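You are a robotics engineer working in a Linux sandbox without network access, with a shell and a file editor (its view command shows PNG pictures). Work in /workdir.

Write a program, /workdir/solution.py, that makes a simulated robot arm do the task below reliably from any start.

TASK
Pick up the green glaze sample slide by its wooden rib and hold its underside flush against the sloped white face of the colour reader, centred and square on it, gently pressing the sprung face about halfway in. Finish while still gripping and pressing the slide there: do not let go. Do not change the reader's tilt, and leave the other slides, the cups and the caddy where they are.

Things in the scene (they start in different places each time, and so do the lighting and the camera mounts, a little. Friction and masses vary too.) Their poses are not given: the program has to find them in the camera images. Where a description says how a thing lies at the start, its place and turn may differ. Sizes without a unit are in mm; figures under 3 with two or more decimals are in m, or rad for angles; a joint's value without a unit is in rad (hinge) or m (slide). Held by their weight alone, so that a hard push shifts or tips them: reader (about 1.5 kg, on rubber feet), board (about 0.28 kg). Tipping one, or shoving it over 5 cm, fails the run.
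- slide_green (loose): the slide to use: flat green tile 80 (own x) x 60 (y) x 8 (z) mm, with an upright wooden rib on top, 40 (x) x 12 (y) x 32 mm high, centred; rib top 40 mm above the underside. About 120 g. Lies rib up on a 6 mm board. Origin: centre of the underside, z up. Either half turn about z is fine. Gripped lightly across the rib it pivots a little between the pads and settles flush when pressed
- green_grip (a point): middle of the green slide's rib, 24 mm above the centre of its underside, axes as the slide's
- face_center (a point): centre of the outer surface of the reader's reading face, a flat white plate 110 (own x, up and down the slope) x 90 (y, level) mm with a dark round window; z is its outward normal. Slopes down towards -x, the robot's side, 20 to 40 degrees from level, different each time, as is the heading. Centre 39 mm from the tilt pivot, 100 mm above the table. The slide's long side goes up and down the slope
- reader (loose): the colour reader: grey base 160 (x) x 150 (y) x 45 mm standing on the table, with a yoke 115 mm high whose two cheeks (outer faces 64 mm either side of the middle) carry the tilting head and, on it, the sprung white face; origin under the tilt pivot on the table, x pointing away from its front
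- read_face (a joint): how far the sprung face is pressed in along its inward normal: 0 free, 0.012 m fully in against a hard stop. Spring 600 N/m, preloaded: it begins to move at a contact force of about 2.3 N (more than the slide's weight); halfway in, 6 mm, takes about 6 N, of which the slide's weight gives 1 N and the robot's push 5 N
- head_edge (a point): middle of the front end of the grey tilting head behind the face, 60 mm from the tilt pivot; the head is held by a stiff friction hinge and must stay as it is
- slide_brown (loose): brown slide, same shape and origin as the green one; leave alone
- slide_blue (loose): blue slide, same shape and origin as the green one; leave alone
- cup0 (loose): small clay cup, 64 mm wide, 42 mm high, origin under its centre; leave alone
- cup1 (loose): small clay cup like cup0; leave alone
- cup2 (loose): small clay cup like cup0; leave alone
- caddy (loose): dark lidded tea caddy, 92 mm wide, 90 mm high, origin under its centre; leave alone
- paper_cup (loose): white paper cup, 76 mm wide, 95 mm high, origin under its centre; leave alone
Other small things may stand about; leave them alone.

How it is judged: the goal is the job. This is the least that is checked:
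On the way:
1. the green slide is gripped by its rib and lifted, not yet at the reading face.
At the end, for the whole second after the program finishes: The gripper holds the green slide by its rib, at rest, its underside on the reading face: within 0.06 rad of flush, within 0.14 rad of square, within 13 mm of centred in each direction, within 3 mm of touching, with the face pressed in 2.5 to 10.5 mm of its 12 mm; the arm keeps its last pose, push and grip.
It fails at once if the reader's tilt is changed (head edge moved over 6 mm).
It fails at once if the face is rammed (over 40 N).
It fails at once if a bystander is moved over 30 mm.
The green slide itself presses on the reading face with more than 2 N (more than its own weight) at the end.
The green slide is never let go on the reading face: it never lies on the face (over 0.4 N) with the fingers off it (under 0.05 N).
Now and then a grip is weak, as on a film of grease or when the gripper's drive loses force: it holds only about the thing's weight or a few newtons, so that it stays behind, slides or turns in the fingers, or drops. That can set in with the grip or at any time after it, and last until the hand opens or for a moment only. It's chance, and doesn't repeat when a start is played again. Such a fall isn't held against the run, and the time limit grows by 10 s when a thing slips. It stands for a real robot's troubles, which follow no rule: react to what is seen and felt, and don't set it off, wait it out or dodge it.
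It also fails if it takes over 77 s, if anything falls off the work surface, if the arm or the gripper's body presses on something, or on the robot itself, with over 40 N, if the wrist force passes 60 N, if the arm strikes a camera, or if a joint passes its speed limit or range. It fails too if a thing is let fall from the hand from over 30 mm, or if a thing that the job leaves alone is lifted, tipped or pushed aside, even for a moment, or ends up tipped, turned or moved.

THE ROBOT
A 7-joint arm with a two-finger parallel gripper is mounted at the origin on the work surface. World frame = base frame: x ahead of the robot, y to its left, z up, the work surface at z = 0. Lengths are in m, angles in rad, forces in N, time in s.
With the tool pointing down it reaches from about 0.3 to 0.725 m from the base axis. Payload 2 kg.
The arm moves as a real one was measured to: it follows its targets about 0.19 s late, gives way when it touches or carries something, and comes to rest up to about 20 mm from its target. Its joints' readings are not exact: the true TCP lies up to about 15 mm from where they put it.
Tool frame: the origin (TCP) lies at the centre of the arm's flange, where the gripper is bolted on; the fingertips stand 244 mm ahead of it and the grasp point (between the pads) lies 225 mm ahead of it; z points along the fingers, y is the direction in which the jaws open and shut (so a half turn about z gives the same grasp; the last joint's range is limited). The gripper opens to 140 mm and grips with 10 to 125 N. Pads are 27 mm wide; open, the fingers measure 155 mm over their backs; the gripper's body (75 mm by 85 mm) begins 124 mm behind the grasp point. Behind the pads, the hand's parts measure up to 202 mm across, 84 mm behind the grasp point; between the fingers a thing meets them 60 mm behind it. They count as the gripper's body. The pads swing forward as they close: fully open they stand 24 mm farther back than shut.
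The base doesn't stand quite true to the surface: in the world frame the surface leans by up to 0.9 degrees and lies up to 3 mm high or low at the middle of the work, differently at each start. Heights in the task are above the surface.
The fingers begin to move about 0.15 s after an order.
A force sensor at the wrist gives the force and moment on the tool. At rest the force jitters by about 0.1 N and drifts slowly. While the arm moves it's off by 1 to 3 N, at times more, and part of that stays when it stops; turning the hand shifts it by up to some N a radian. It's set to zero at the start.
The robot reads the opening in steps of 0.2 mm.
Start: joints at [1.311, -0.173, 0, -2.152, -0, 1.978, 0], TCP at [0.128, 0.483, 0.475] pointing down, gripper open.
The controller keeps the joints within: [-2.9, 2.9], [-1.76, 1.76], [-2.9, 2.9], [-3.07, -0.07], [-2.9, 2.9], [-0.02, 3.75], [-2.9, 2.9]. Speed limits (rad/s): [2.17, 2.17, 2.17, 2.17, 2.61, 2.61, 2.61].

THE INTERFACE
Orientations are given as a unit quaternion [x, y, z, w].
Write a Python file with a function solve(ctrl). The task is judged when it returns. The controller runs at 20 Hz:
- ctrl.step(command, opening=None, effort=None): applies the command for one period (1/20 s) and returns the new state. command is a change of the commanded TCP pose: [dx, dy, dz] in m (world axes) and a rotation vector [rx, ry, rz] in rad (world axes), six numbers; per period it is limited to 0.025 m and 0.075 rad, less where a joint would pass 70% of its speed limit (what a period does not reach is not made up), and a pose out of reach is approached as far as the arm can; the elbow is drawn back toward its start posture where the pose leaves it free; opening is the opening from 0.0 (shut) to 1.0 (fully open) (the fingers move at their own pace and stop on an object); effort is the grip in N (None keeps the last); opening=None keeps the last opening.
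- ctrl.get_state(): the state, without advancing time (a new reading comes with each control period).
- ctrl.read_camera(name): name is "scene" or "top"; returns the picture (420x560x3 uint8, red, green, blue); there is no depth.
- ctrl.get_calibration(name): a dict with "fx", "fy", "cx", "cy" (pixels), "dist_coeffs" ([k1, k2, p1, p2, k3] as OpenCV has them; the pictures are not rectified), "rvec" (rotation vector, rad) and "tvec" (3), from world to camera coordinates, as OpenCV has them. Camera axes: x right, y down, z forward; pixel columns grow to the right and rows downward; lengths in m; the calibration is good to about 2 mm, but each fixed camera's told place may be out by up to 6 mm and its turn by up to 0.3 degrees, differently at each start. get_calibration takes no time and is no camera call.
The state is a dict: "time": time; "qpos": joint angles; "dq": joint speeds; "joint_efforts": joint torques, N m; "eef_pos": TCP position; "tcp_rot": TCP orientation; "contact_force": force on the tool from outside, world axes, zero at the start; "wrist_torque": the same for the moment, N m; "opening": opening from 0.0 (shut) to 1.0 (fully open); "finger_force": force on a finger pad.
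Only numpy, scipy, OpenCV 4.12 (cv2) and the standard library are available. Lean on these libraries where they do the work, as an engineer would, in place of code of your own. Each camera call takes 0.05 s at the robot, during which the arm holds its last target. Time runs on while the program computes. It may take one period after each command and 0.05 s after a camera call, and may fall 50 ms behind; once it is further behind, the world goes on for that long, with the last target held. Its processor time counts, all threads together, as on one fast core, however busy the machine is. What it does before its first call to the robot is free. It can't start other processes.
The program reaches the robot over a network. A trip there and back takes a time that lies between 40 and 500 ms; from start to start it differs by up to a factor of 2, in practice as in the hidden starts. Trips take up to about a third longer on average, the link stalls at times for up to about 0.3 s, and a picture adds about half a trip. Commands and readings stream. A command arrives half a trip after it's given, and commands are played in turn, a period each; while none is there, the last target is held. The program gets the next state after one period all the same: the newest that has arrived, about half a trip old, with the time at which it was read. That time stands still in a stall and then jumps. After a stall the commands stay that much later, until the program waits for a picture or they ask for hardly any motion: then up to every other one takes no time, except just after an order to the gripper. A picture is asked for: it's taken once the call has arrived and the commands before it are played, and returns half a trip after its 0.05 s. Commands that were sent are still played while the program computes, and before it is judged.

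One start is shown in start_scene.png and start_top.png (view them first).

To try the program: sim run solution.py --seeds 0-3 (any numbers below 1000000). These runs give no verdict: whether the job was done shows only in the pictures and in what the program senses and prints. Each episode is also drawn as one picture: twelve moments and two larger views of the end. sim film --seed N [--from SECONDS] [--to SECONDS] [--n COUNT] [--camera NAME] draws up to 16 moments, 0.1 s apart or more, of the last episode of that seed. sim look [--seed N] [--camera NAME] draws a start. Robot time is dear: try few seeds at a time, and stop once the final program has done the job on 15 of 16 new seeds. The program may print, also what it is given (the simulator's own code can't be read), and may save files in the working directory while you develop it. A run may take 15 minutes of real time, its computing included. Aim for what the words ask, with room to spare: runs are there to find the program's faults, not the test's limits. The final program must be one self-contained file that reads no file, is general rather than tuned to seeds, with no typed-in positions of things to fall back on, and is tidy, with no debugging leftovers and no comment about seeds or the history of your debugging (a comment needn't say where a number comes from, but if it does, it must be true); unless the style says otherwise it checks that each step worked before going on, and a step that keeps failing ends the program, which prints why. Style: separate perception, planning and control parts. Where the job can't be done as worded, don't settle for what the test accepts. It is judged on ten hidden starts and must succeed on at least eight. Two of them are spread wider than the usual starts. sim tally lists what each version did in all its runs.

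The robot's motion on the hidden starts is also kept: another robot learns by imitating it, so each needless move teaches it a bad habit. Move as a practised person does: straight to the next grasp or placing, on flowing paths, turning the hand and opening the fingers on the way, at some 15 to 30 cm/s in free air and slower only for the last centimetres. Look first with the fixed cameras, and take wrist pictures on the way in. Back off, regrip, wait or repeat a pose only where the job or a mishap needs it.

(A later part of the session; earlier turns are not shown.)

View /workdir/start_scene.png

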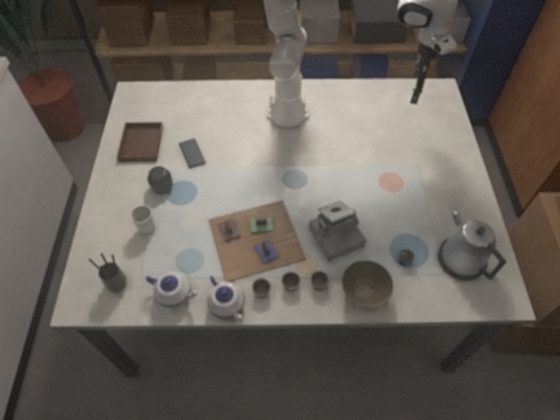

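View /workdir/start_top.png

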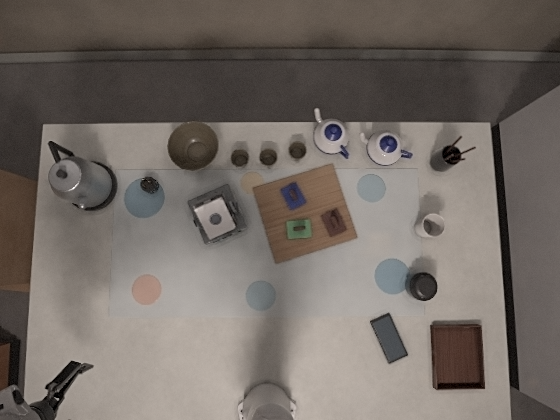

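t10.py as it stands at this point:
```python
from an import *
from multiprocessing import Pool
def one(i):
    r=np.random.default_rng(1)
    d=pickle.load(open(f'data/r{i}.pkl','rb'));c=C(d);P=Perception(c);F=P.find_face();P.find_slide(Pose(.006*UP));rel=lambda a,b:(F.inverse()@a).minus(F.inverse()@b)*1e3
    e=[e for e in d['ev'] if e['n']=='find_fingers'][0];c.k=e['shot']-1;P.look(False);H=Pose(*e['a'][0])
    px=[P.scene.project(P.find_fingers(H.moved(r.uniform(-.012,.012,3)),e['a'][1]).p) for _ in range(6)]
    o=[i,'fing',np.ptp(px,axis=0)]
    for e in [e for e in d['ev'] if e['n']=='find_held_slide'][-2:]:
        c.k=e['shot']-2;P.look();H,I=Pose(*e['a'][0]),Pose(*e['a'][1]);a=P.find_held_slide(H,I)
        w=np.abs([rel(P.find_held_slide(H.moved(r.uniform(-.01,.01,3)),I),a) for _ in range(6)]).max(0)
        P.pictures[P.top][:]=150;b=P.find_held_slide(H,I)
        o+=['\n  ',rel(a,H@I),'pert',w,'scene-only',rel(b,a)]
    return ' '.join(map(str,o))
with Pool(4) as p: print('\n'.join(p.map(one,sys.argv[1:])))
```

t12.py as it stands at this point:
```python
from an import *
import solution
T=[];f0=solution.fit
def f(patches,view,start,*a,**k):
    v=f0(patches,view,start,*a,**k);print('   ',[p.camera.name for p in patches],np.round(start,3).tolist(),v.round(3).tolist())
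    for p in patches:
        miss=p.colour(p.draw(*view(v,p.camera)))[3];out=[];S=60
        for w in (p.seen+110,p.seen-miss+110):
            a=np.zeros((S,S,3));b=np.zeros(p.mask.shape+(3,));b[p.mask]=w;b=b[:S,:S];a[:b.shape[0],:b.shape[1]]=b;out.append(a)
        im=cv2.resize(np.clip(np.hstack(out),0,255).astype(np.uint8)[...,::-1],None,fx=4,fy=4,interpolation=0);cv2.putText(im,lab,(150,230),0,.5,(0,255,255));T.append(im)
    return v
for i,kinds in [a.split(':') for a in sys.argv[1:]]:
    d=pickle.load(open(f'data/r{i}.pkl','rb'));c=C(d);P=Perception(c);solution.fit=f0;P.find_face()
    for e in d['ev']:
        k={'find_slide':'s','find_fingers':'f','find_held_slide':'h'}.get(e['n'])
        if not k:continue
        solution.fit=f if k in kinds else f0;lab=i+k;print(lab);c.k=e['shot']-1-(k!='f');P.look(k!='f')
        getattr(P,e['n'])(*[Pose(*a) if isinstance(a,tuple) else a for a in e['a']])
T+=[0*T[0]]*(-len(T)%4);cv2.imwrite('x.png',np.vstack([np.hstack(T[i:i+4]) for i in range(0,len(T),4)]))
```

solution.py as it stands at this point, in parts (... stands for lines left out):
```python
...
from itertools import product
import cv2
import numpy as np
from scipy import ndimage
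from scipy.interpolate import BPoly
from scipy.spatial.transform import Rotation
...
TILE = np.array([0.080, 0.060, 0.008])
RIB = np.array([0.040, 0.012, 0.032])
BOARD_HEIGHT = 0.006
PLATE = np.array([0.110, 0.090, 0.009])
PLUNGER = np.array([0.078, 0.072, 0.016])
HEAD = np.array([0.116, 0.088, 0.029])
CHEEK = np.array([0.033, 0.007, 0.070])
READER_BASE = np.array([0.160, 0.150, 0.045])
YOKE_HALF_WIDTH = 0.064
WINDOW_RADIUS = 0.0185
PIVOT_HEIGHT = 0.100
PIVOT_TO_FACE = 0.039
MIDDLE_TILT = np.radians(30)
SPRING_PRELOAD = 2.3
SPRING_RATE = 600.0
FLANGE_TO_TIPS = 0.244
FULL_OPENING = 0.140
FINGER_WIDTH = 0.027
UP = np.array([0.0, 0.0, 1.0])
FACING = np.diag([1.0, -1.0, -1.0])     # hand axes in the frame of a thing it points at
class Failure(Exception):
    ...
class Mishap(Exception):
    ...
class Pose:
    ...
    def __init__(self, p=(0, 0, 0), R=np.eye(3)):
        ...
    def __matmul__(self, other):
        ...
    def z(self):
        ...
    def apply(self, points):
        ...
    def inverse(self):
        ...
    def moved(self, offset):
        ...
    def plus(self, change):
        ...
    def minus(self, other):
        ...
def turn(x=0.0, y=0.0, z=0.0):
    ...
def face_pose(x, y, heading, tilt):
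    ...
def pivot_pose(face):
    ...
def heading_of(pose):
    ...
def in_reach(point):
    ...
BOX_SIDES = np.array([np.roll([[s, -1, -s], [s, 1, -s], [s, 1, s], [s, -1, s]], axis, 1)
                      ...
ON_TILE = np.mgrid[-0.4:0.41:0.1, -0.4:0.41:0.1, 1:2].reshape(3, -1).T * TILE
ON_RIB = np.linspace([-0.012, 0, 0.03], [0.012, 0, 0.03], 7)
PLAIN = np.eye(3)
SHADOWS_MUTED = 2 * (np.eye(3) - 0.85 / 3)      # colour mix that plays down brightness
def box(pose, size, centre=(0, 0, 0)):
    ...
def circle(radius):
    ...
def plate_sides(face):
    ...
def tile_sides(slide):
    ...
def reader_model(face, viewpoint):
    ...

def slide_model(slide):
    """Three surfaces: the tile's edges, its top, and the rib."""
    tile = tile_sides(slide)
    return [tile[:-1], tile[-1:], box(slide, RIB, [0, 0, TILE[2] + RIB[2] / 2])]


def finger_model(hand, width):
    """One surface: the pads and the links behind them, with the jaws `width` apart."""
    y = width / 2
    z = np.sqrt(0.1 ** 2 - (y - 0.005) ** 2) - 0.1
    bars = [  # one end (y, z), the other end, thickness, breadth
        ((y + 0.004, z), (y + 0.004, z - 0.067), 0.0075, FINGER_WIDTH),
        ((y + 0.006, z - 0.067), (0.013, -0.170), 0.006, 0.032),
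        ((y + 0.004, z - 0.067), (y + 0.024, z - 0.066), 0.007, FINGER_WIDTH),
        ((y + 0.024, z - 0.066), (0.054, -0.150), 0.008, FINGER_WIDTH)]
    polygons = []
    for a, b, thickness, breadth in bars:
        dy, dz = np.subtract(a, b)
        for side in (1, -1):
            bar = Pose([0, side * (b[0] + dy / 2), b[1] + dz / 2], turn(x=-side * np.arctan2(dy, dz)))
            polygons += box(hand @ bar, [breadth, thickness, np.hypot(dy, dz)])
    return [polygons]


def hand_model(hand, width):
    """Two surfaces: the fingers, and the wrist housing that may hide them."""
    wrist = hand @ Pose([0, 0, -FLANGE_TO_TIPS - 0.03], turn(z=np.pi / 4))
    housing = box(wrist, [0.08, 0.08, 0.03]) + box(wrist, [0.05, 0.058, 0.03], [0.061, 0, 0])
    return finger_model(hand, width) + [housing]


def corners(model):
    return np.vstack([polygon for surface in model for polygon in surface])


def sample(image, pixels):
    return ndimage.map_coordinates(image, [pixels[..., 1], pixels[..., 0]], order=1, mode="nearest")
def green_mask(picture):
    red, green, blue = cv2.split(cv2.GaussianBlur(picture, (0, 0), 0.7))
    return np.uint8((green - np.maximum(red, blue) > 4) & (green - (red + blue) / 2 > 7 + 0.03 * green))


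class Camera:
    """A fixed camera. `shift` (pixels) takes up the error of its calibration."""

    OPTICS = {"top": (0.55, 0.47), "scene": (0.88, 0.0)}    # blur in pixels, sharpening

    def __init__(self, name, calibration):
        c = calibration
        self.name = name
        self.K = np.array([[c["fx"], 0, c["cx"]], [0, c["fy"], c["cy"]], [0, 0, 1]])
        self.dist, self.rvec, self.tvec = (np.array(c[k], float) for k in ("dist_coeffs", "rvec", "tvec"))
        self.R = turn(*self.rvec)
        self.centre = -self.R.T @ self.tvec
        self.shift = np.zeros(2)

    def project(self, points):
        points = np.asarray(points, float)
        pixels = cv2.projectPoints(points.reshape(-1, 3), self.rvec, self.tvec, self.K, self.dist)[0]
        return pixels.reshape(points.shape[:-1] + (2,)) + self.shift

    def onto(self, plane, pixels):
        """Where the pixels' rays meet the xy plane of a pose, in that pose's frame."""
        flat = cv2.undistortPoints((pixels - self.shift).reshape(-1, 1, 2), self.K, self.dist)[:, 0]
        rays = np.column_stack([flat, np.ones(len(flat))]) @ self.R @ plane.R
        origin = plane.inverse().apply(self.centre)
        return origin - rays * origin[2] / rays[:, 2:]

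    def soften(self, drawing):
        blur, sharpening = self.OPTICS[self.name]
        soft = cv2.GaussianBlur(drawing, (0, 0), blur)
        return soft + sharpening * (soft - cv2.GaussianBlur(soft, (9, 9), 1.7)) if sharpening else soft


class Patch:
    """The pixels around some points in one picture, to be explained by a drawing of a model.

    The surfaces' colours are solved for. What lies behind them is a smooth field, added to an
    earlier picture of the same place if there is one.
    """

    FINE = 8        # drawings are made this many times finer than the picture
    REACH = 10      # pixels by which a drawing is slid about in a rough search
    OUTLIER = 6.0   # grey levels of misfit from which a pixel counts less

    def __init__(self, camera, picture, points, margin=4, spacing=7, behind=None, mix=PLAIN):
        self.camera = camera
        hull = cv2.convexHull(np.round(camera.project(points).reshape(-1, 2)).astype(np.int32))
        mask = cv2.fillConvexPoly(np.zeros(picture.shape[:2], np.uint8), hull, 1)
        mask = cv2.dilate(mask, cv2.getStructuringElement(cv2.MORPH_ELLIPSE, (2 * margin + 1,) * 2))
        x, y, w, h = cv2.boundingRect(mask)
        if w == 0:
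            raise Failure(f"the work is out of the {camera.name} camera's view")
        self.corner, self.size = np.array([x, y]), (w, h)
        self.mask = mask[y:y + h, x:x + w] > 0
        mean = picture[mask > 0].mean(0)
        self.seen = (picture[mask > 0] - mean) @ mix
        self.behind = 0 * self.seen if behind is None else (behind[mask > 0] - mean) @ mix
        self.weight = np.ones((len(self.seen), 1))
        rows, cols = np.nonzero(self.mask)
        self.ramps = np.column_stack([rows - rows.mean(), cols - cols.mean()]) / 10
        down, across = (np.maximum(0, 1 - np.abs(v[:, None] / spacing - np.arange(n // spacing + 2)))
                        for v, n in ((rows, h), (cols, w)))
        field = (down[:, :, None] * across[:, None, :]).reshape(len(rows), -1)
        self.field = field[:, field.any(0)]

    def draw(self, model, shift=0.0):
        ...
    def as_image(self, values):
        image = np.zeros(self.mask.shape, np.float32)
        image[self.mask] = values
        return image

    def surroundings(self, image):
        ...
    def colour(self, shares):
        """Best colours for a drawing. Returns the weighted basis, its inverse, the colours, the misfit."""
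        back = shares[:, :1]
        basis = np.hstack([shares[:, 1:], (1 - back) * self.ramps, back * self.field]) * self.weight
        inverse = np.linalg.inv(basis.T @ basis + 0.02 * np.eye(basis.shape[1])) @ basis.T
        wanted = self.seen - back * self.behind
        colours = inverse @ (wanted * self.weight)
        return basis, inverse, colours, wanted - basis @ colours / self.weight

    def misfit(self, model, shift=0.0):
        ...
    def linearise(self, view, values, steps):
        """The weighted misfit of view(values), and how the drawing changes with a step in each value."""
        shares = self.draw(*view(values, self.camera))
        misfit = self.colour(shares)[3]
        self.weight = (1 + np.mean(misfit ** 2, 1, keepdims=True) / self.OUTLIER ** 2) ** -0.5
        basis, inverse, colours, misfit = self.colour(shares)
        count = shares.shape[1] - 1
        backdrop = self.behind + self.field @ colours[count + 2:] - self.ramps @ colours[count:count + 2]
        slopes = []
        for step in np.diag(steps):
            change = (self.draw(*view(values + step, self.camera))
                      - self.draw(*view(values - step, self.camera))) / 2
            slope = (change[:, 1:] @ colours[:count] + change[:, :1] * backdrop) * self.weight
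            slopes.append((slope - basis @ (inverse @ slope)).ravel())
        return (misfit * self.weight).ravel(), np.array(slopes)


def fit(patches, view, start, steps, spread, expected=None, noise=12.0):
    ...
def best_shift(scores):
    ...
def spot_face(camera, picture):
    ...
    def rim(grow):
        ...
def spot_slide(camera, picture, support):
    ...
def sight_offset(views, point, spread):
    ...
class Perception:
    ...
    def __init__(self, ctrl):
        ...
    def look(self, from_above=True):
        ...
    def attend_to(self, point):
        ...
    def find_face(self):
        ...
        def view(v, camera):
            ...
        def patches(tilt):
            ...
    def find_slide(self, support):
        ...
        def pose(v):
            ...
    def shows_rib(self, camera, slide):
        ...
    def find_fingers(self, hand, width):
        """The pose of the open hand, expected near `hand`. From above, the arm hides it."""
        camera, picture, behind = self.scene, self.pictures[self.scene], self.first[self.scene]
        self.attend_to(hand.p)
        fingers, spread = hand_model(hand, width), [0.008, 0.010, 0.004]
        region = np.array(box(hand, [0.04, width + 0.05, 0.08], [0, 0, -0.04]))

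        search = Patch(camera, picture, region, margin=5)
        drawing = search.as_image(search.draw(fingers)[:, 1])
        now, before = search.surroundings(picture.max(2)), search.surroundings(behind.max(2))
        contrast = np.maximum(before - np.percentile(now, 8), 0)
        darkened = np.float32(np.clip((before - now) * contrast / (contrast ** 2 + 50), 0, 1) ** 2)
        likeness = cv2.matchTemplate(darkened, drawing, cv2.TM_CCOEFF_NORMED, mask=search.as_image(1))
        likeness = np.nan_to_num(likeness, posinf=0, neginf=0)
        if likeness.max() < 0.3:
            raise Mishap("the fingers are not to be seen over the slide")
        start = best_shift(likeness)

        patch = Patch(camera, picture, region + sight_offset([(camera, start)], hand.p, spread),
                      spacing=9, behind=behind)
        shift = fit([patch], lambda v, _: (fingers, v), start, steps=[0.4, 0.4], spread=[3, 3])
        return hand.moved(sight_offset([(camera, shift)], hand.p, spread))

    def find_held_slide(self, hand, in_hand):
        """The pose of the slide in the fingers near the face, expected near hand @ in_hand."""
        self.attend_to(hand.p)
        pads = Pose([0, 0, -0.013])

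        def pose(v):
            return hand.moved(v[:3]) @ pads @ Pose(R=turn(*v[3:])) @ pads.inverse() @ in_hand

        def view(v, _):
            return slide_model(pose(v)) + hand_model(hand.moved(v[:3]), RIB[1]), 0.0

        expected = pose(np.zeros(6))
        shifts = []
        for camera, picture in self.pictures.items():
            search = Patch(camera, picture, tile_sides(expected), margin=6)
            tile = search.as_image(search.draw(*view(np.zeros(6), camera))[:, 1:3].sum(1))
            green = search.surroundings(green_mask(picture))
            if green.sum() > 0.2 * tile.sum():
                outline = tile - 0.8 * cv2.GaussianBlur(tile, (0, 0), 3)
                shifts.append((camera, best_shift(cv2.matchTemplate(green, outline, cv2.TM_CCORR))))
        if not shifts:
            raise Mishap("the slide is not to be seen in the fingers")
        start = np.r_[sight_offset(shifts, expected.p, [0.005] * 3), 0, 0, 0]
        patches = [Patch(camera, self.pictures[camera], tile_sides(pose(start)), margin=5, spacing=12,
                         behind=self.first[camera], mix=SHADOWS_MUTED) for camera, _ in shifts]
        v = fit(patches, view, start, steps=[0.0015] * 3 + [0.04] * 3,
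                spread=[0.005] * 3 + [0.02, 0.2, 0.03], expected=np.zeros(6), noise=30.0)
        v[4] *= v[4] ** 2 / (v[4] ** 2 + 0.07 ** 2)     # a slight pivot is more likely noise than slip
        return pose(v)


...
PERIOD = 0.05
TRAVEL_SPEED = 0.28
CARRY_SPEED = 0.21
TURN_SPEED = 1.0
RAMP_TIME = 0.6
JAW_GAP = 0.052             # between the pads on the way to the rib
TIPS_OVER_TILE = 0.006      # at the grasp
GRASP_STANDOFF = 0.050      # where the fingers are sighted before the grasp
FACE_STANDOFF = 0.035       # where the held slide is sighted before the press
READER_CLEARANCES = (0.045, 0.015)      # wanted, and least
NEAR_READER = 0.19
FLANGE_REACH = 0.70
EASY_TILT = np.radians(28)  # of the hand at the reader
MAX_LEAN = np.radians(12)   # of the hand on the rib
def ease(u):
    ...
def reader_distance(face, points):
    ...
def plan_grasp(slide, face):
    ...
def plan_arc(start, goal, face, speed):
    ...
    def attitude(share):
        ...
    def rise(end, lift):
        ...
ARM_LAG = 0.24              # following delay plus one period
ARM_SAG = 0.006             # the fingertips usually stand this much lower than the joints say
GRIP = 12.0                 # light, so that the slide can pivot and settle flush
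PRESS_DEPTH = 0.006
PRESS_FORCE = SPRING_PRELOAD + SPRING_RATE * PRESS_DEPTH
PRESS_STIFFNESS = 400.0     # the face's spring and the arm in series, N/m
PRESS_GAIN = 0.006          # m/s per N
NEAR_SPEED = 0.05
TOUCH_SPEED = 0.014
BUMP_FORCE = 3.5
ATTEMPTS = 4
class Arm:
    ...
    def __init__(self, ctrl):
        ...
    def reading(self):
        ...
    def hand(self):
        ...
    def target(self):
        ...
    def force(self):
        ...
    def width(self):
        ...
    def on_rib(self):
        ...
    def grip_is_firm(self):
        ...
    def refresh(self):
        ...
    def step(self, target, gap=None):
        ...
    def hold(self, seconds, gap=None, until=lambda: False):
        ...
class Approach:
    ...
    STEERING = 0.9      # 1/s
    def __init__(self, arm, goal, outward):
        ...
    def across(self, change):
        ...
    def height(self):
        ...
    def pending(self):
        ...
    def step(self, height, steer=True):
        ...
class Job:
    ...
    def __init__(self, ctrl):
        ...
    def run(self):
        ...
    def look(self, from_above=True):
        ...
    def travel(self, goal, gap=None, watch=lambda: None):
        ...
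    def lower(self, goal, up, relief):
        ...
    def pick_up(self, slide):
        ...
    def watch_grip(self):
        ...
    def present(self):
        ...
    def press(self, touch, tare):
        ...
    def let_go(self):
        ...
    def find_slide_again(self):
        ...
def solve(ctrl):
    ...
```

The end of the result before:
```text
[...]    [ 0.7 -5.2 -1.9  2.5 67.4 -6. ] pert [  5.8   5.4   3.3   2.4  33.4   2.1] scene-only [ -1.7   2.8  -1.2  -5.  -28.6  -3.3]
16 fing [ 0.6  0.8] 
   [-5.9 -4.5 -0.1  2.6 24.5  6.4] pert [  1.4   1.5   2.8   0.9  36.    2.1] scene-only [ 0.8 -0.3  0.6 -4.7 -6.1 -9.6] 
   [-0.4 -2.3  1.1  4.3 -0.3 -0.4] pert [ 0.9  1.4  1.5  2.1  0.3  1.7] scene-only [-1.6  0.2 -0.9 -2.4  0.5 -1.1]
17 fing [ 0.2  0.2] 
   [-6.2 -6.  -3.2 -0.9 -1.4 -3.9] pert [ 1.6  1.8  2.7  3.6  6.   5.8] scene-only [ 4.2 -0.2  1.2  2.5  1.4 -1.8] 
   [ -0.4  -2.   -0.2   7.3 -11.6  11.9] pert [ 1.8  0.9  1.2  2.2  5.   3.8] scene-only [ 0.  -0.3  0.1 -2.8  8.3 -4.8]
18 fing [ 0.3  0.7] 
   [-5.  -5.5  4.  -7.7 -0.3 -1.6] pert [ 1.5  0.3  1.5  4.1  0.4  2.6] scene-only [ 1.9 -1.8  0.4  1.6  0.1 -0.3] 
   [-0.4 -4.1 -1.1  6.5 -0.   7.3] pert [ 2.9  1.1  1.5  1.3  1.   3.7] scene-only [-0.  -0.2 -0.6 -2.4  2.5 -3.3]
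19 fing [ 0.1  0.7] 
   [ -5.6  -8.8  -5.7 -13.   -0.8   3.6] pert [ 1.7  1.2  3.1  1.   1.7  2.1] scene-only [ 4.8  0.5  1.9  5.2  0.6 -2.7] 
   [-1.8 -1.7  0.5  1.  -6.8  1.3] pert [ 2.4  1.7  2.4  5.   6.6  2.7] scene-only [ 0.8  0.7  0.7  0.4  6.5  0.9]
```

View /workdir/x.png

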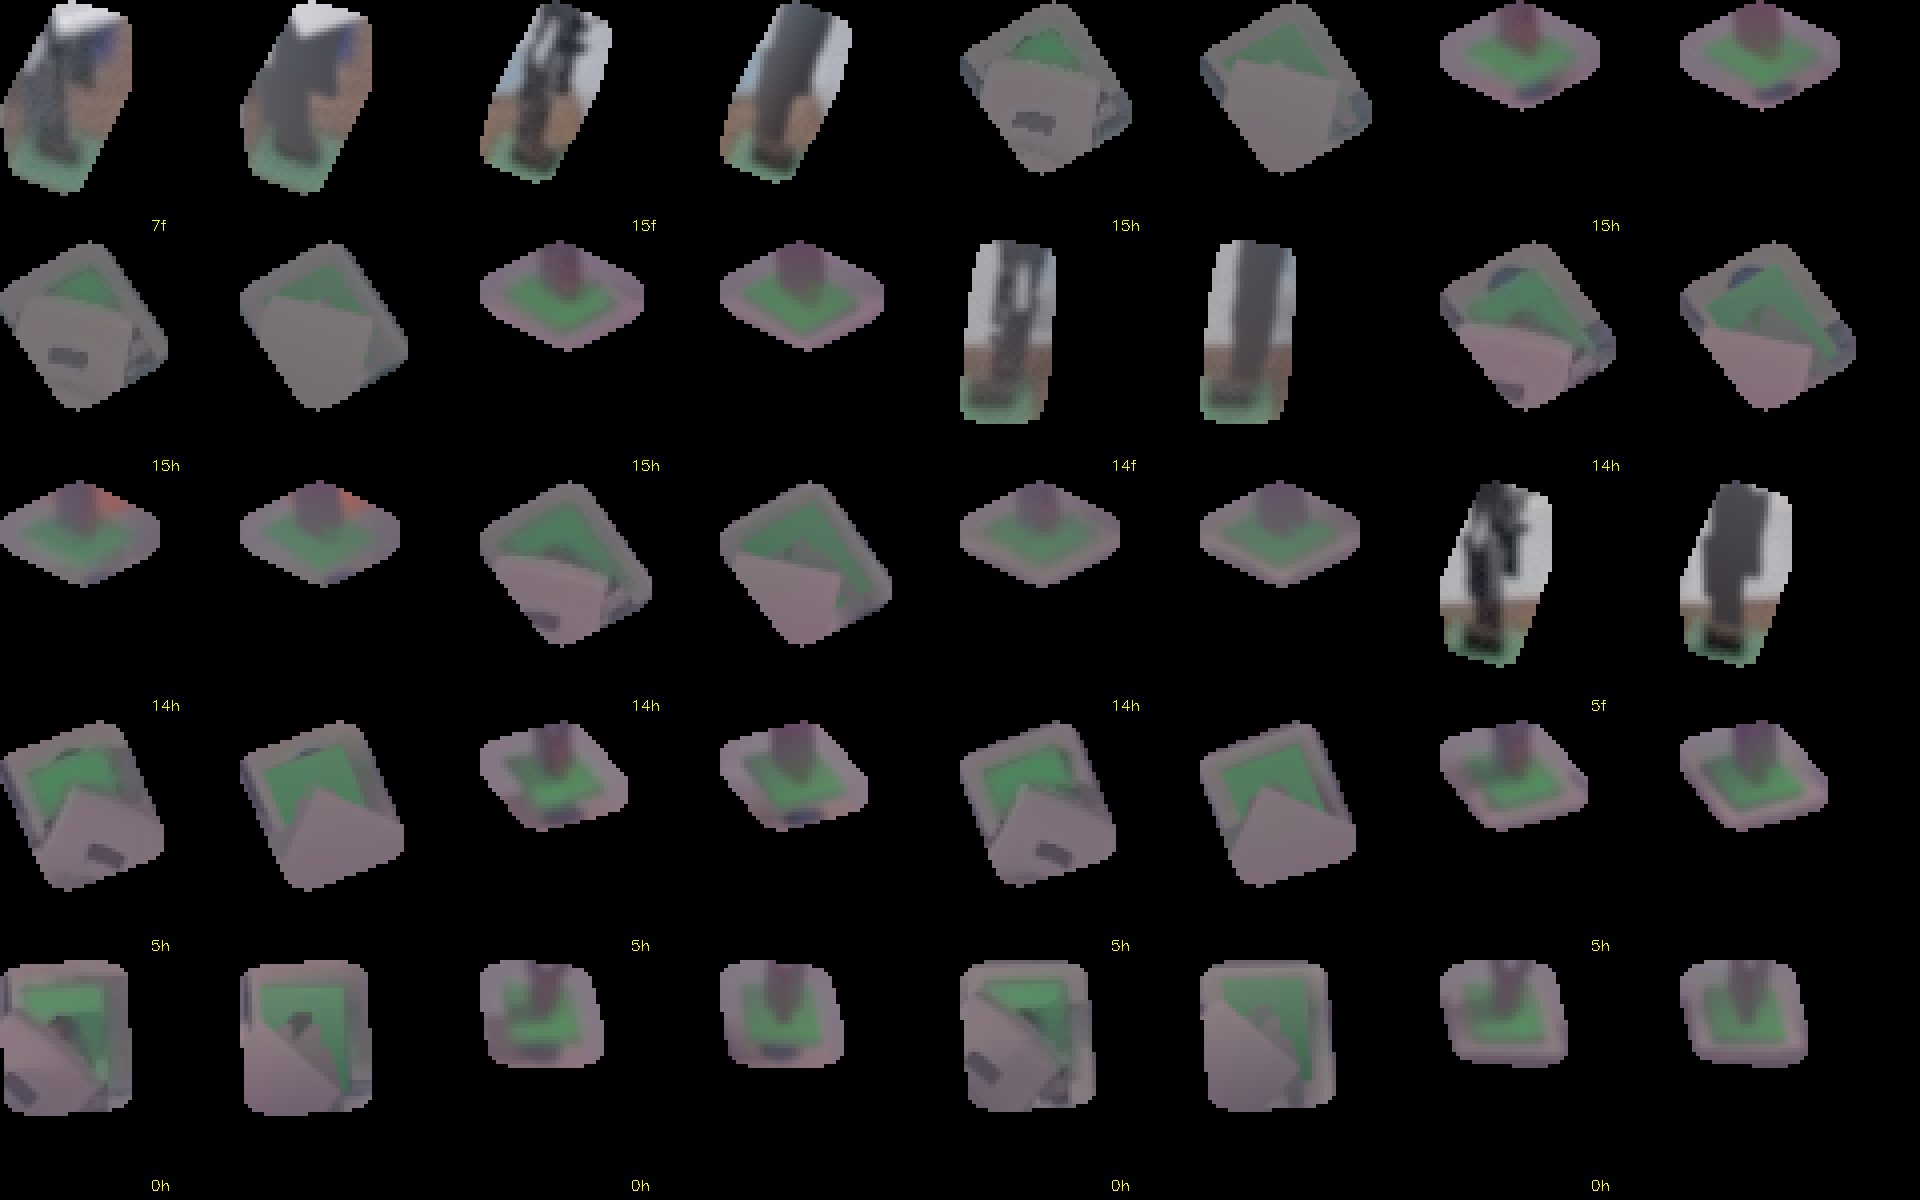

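```bash
cd /workdir; export OPENBLAS_NUM_THREADS=1; python3 - <<'E'
s=open('solution.py').read()
def rep(a,b):
    global s
    assert s.count(a)==1,(a,s.count(a));s=s.replace(a,b)
a=s.index("def hand_model");b=s.index("def corners")
s=s[:a]+'''def wrist_sides(hand):
    """A box with room to spare around the wrist housing, which may hide the fingers or the slide."""
    wrist = hand @ Pose([0, 0, -FLANGE_TO_TIPS - 0.03], turn(z=np.pi / 4))
    return box(wrist, [0.145, 0.08, 0.04], [0.022, 0, 0])


'''+s[b:]
s=s.replace("hand_model(","finger_model(")
rep("margin=4, spacing=7, behind=None, mix=PLAIN):","margin=4, spacing=7, behind=None, hidden=(), mix=PLAIN):")
rep("    earlier picture of the same place if there is one.\n","    earlier picture of the same place if there is one. Pixels behind the `hidden` polygons don't count.\n")
rep('''        self.weight = np.ones((len(self.seen), 1))
''','''        visible = np.ones(mask.shape, np.float32)
        for polygon in hidden:
            cv2.fillConvexPoly(visible, np.round(camera.project(polygon)).astype(np.int32), 0)
        self.weight = self.visible = visible[mask > 0][:, None]
''')
rep('''back * self.field]) * self.weight
        inverse = np''','''back * self.field])
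        weighted = basis * self.weight
        inverse = np''')
rep("np.linalg.inv(basis.T @ basis + 0.02 * np.eye(basis.shape[1])) @ basis.T","np.linalg.inv(weighted.T @ weighted + 0.02 * np.eye(basis.shape[1])) @ weighted.T")
rep("return basis, inverse, colours, wanted - basis @ colours / self.weight","return weighted, inverse, colours, wanted - basis @ colours")
rep("self.weight = (1 + np.mean(misfit ** 2, 1, keepdims=True) / self.OUTLIER ** 2) ** -0.5","self.weight = self.visible / np.sqrt(1 + np.mean(misfit ** 2, 1, keepdims=True) / self.OUTLIER ** 2)")
rep("        image[self.mask] = values\n","        image[self.mask] = values * self.visible[:, 0]\n")
rep("region, margin=5)","region, margin=5, hidden=wrist_sides(hand))")
rep('''        patch = Patch(camera, picture, region + sight_offset([(camera, start)], hand.p, spread),
                      spacing=9, behind=behind)
''','''        move = sight_offset([(camera, start)], hand.p, spread)
        patch = Patch(camera, picture, region + move, spacing=9, behind=behind, hidden=wrist_sides(hand.moved(move)))
''')
rep("tile_sides(expected), margin=6)","tile_sides(expected), margin=6, hidden=wrist_sides(hand))")
rep("if green.sum() > 0.2 * tile.sum():","if min(green.sum(), tile.sum()) > 20:")
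rep("behind=self.first[camera], mix=SHADOWS_MUTED) for camera, _ in shifts]","behind=self.first[camera], hidden=wrist_sides(hand.moved(start[:3])), mix=SHADOWS_MUTED)\n                   for camera, _ in shifts]")
rep("v[4] *= v[4] ** 2 / (v[4] ** 2 + 0.07 ** 2) ","v[4] *= v[4] ** 4 / (v[4] ** 4 + 0.08 ** 4) ")
rep("spread=[0.005] * 3 + [0.02, 0.2, 0.03]","spread=[0.007] * 3 + [0.02, 0.2, 0.03]")
open('solution.py','w').write(s)
E
python3 t10.py 0 3 4 5 6 7 8 14 15 16 17 18 19; python3 t12.py $(for i in 0 1 2 3 4 5 6 7 8 9 10 12 13 14 15 16 17 18 19; do echo $i:h; done) | grep '\[' | awk '{print $1,$2,$(NF-1)}' | paste - -
```

```text
0 fing [ 0.4  0.6] 
   [ -4.3   0.5 -10.1   0.7  -2.8  -9.8] pert [ 0.7  0.3  1.2  1.5  2.5  3.3] scene-only [ 6.9 -1.   3.9 -0.3 -8.8  2. ] 
   [  0.2   0.6  -3.5  -1.3 -53.7   2.7] pert [  0.5   0.4   1.1   1.6  36.5   3.2] scene-only [  3.9  -0.7   1.6  -2.4 -25.   -3.6]
3 fing [ 0.2  0.6] 
   [-11.2  -2.4  -0.2 -13.1  -0.3  -2.8] pert [ 1.2  0.8  1.7  2.8  0.7  2.3] scene-only [ 9.2 -2.   0.9  7.6  0.2  2. ] 
   [-0.5 -1.2 -2.4  1.5 -0.2  2.6] pert [ 1.1  0.3  0.9  2.4  1.9  1.8] scene-only [ 0.7 -1.2  0.1 -0.3  0.2 -1.5]
4 fing [ 0.4  0.5] 
   [-5.4 -6.4  1.4 -4.4 -0.1  0.6] pert [ 1.1  0.7  1.6  3.6  0.1  2.5] scene-only [ 0.4 -1.1  0.1  1.2  0.1 -2.4] 
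   [-2.2 -5.9 -1.2  2.2 -2.4 -0.3] pert [ 1.2  0.8  0.6  1.   3.6  0.8] scene-only [-0.8 -0.4 -0.2 -1.   1.1 -1.8]
5 fing [ 0.9  0.4] 
   [-7.3 -2.  -6.9  0.2  0.1 -6.7] pert [ 0.6  0.7  1.3  1.8  0.2  3.7] scene-only [ 5.2 -1.8  3.1 -0.4 -0.   0.1] 
   [-3.8 -0.7 -3.4  4.5 -8.5  6.8] pert [ 1.5  1.1  1.6  1.5  5.5  3.1] scene-only [ 3.8 -1.7  2.6 -0.6  0.5 -0.5]
6 fing [ 0.4  0.3] 
   [-11.5  -3.1   1.    0.9   0.7   8.4] pert [ 0.8  0.6  1.2  1.2  1.9  1.7] scene-only [ 5.4 -1.7  2.7 -1.7  0.8 -7.4] 
   [-5.3 -1.3 -4.5  8.6 -0.2 -1.6] pert [ 1.9  1.2  1.9  0.5  0.1  1.9] scene-only [ 4.8 -2.8  3.1 -2.6  0.1  0.4]
7 fing [ 0.1  0.5] 
   [-10.2  -6.4   0.4  -8.   -0.1   2.5] pert [ 1.3  1.4  2.   0.7  0.1  1.4] scene-only [ 6.9  1.2  1.5  4.4  1.8 -2.5] 
   [-6.4  2.6 -6.8  4.5  1.4 11.8] pert [ 2.1  1.2  1.7  0.7  4.8  3. ] scene-only [ 6.9 -4.   2.9 -1.3 40.4 -9.4]
8 fing [ 0.5  0.6] 
   [-4.6 -2.8 -3.1 -4.3  3.6 -3.1] pert [ 0.5  0.7  1.2  1.3  4.7  2.8] scene-only [ 0.7 -0.9  0.4 -0.   4.3 -2.5] 
   [-2.3  0.6 -2.2 -1.1  0.2  0.1] pert [ 1.   0.9  1.4  3.2  0.2  3. ] scene-only [ 1.6 -1.5  1.  -0.8  0.7 -3.4]
14 fing [ 0.1  0.4] 
   [-8.2 -2.3 -0.1 -3.1  8.6  5.3] pert [  0.6   0.9   1.9   0.6  11.6   1.7] scene-only [ 3.8 -2.2  2.  -0.1 -2.4 -6. ] 
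   [-2.  -0.5 -1.2  1.3  0.  -1.1] pert [ 2.1  1.6  1.3  1.1  0.3  1.5] scene-only [ 1.  -2.   0.  -1.   1.4 -2.3]
15 fing [ 0.3  0.5] 
   [-4.2  0.4 -7.8 -5.3  0.  -6. ] pert [ 4.5  2.9  2.9  0.8  0.   2.5] scene-only [ 4.4 -2.3  2.4 -0.2  0.  -0.7] 
   [-2.9 -0.9 -4.9 -0.7 32.8 -8.6] pert [  2.6   2.3   2.3   1.2  15.8   1.6] scene-only [ 1.9 -1.4  1.4 -1.   2.3  0.2]
16 fing [ 0.5  0.8] 
   [-6.4 -3.6 -0.2 -2.8  1.1  1.3] pert [ 0.5  0.6  1.5  0.9  2.7  1.4] scene-only [ 1.1 -1.1  0.5  1.6  5.2 -5.6] 
   [-1.4 -2.   0.7  2.7  0.  -4. ] pert [ 1.2  0.8  1.2  1.7  0.   3.5] scene-only [-1.1  0.  -0.8 -0.8 -0.   2.4]
17 fing [ 0.2  0.2] 
   [-6.6 -5.9 -3.5  0.3 -0.1 -2.6] pert [ 0.9  1.5  1.9  2.8  0.3  5.4] scene-only [ 3.7 -0.3  1.2  1.5  0.1 -2.9] 
   [-0.7 -2.  -0.1  7.4 -3.4 11.9] pert [ 1.   0.6  0.7  1.1  1.9  2.9] scene-only [-1.1 -0.3 -0.6 -2.6  3.2 -4.9]
18 fing [ 0.2  0.4] 
   [-6.3 -5.2  3.8 -4.5 -0.1  2.3] pert [ 2.   0.6  1.1  2.3  0.1  4.7] scene-only [ 2.3 -2.6  0.5 -1.4 -0.  -4.2] 
   [-0.4 -4.2 -1.1  6.8 -0.   7.3] pert [ 2.2  0.7  0.8  0.8  0.   3.9] scene-only [-0.5 -0.4 -1.  -2.8  0.3 -4.5]
19 fing [ 0.1  0.7] 
   [ -6.2  -8.7  -6.5 -12.7  -0.2   2.9] pert [ 0.9  0.7  1.9  0.9  0.2  1.8] scene-only [ 5.   0.   2.2  5.6  0.1 -1.8] 
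   [-2.2 -1.6  0.5  0.8 -1.2  1.4] pert [ 1.8  1.4  1.5  4.6  2.9  1.3] scene-only [ 1.3  0.6  0.7  0.   1.1  1.3]
['top', 'scene'] 0.041,	['top', 'scene'] 0.089,
['top', 'scene'] -0.019,	['top', 'scene'] 0.048,
['top', 'scene'] -0.001,	['top', 'scene'] 0.015,
['top', 'scene'] 0.022,	['top', 'scene'] 0.022,
['top', 'scene'] 0.018,	['top', 'scene'] 0.04,
['top', 'scene'] -0.015,	['top', 'scene'] 0.053,
['top', 'scene'] -0.032,	['top', 'scene'] 0.014,
['top', 'scene'] -0.01,	['top', 'scene'] -0.035,
['top', 'scene'] -0.044,	['top', 'scene'] -0.025,
['top', 'scene'] 0.013,	['top', 'scene'] 0.035,
['top', 'scene'] -0.024,	['top', 'scene'] 0.052,
['top', 'scene'] 0.018,	['top', 'scene'] 0.019,
['top', 'scene'] 0.028,	['top', 'scene'] -0.006,
['top', 'scene'] 0.019,	['top', 'scene'] -0.107,
['top', 'scene'] -0.1,	['top', 'scene'] -0.062,
['top', 'scene'] -0.053,	['top', 'scene'] -0.008,
['top', 'scene'] 0.003,	['top', 'scene'] -0.075,
['top', 'scene'] -0.034,	['top', 'scene'] 0.007,
['top', 'scene'] 0.02,	['top', 'scene'] 0.043,
['top', 'scene'] 0.012,	['top', 'scene'] 0.002,
['top', 'scene'] 0.017,	['top', 'scene'] 0.034,
```

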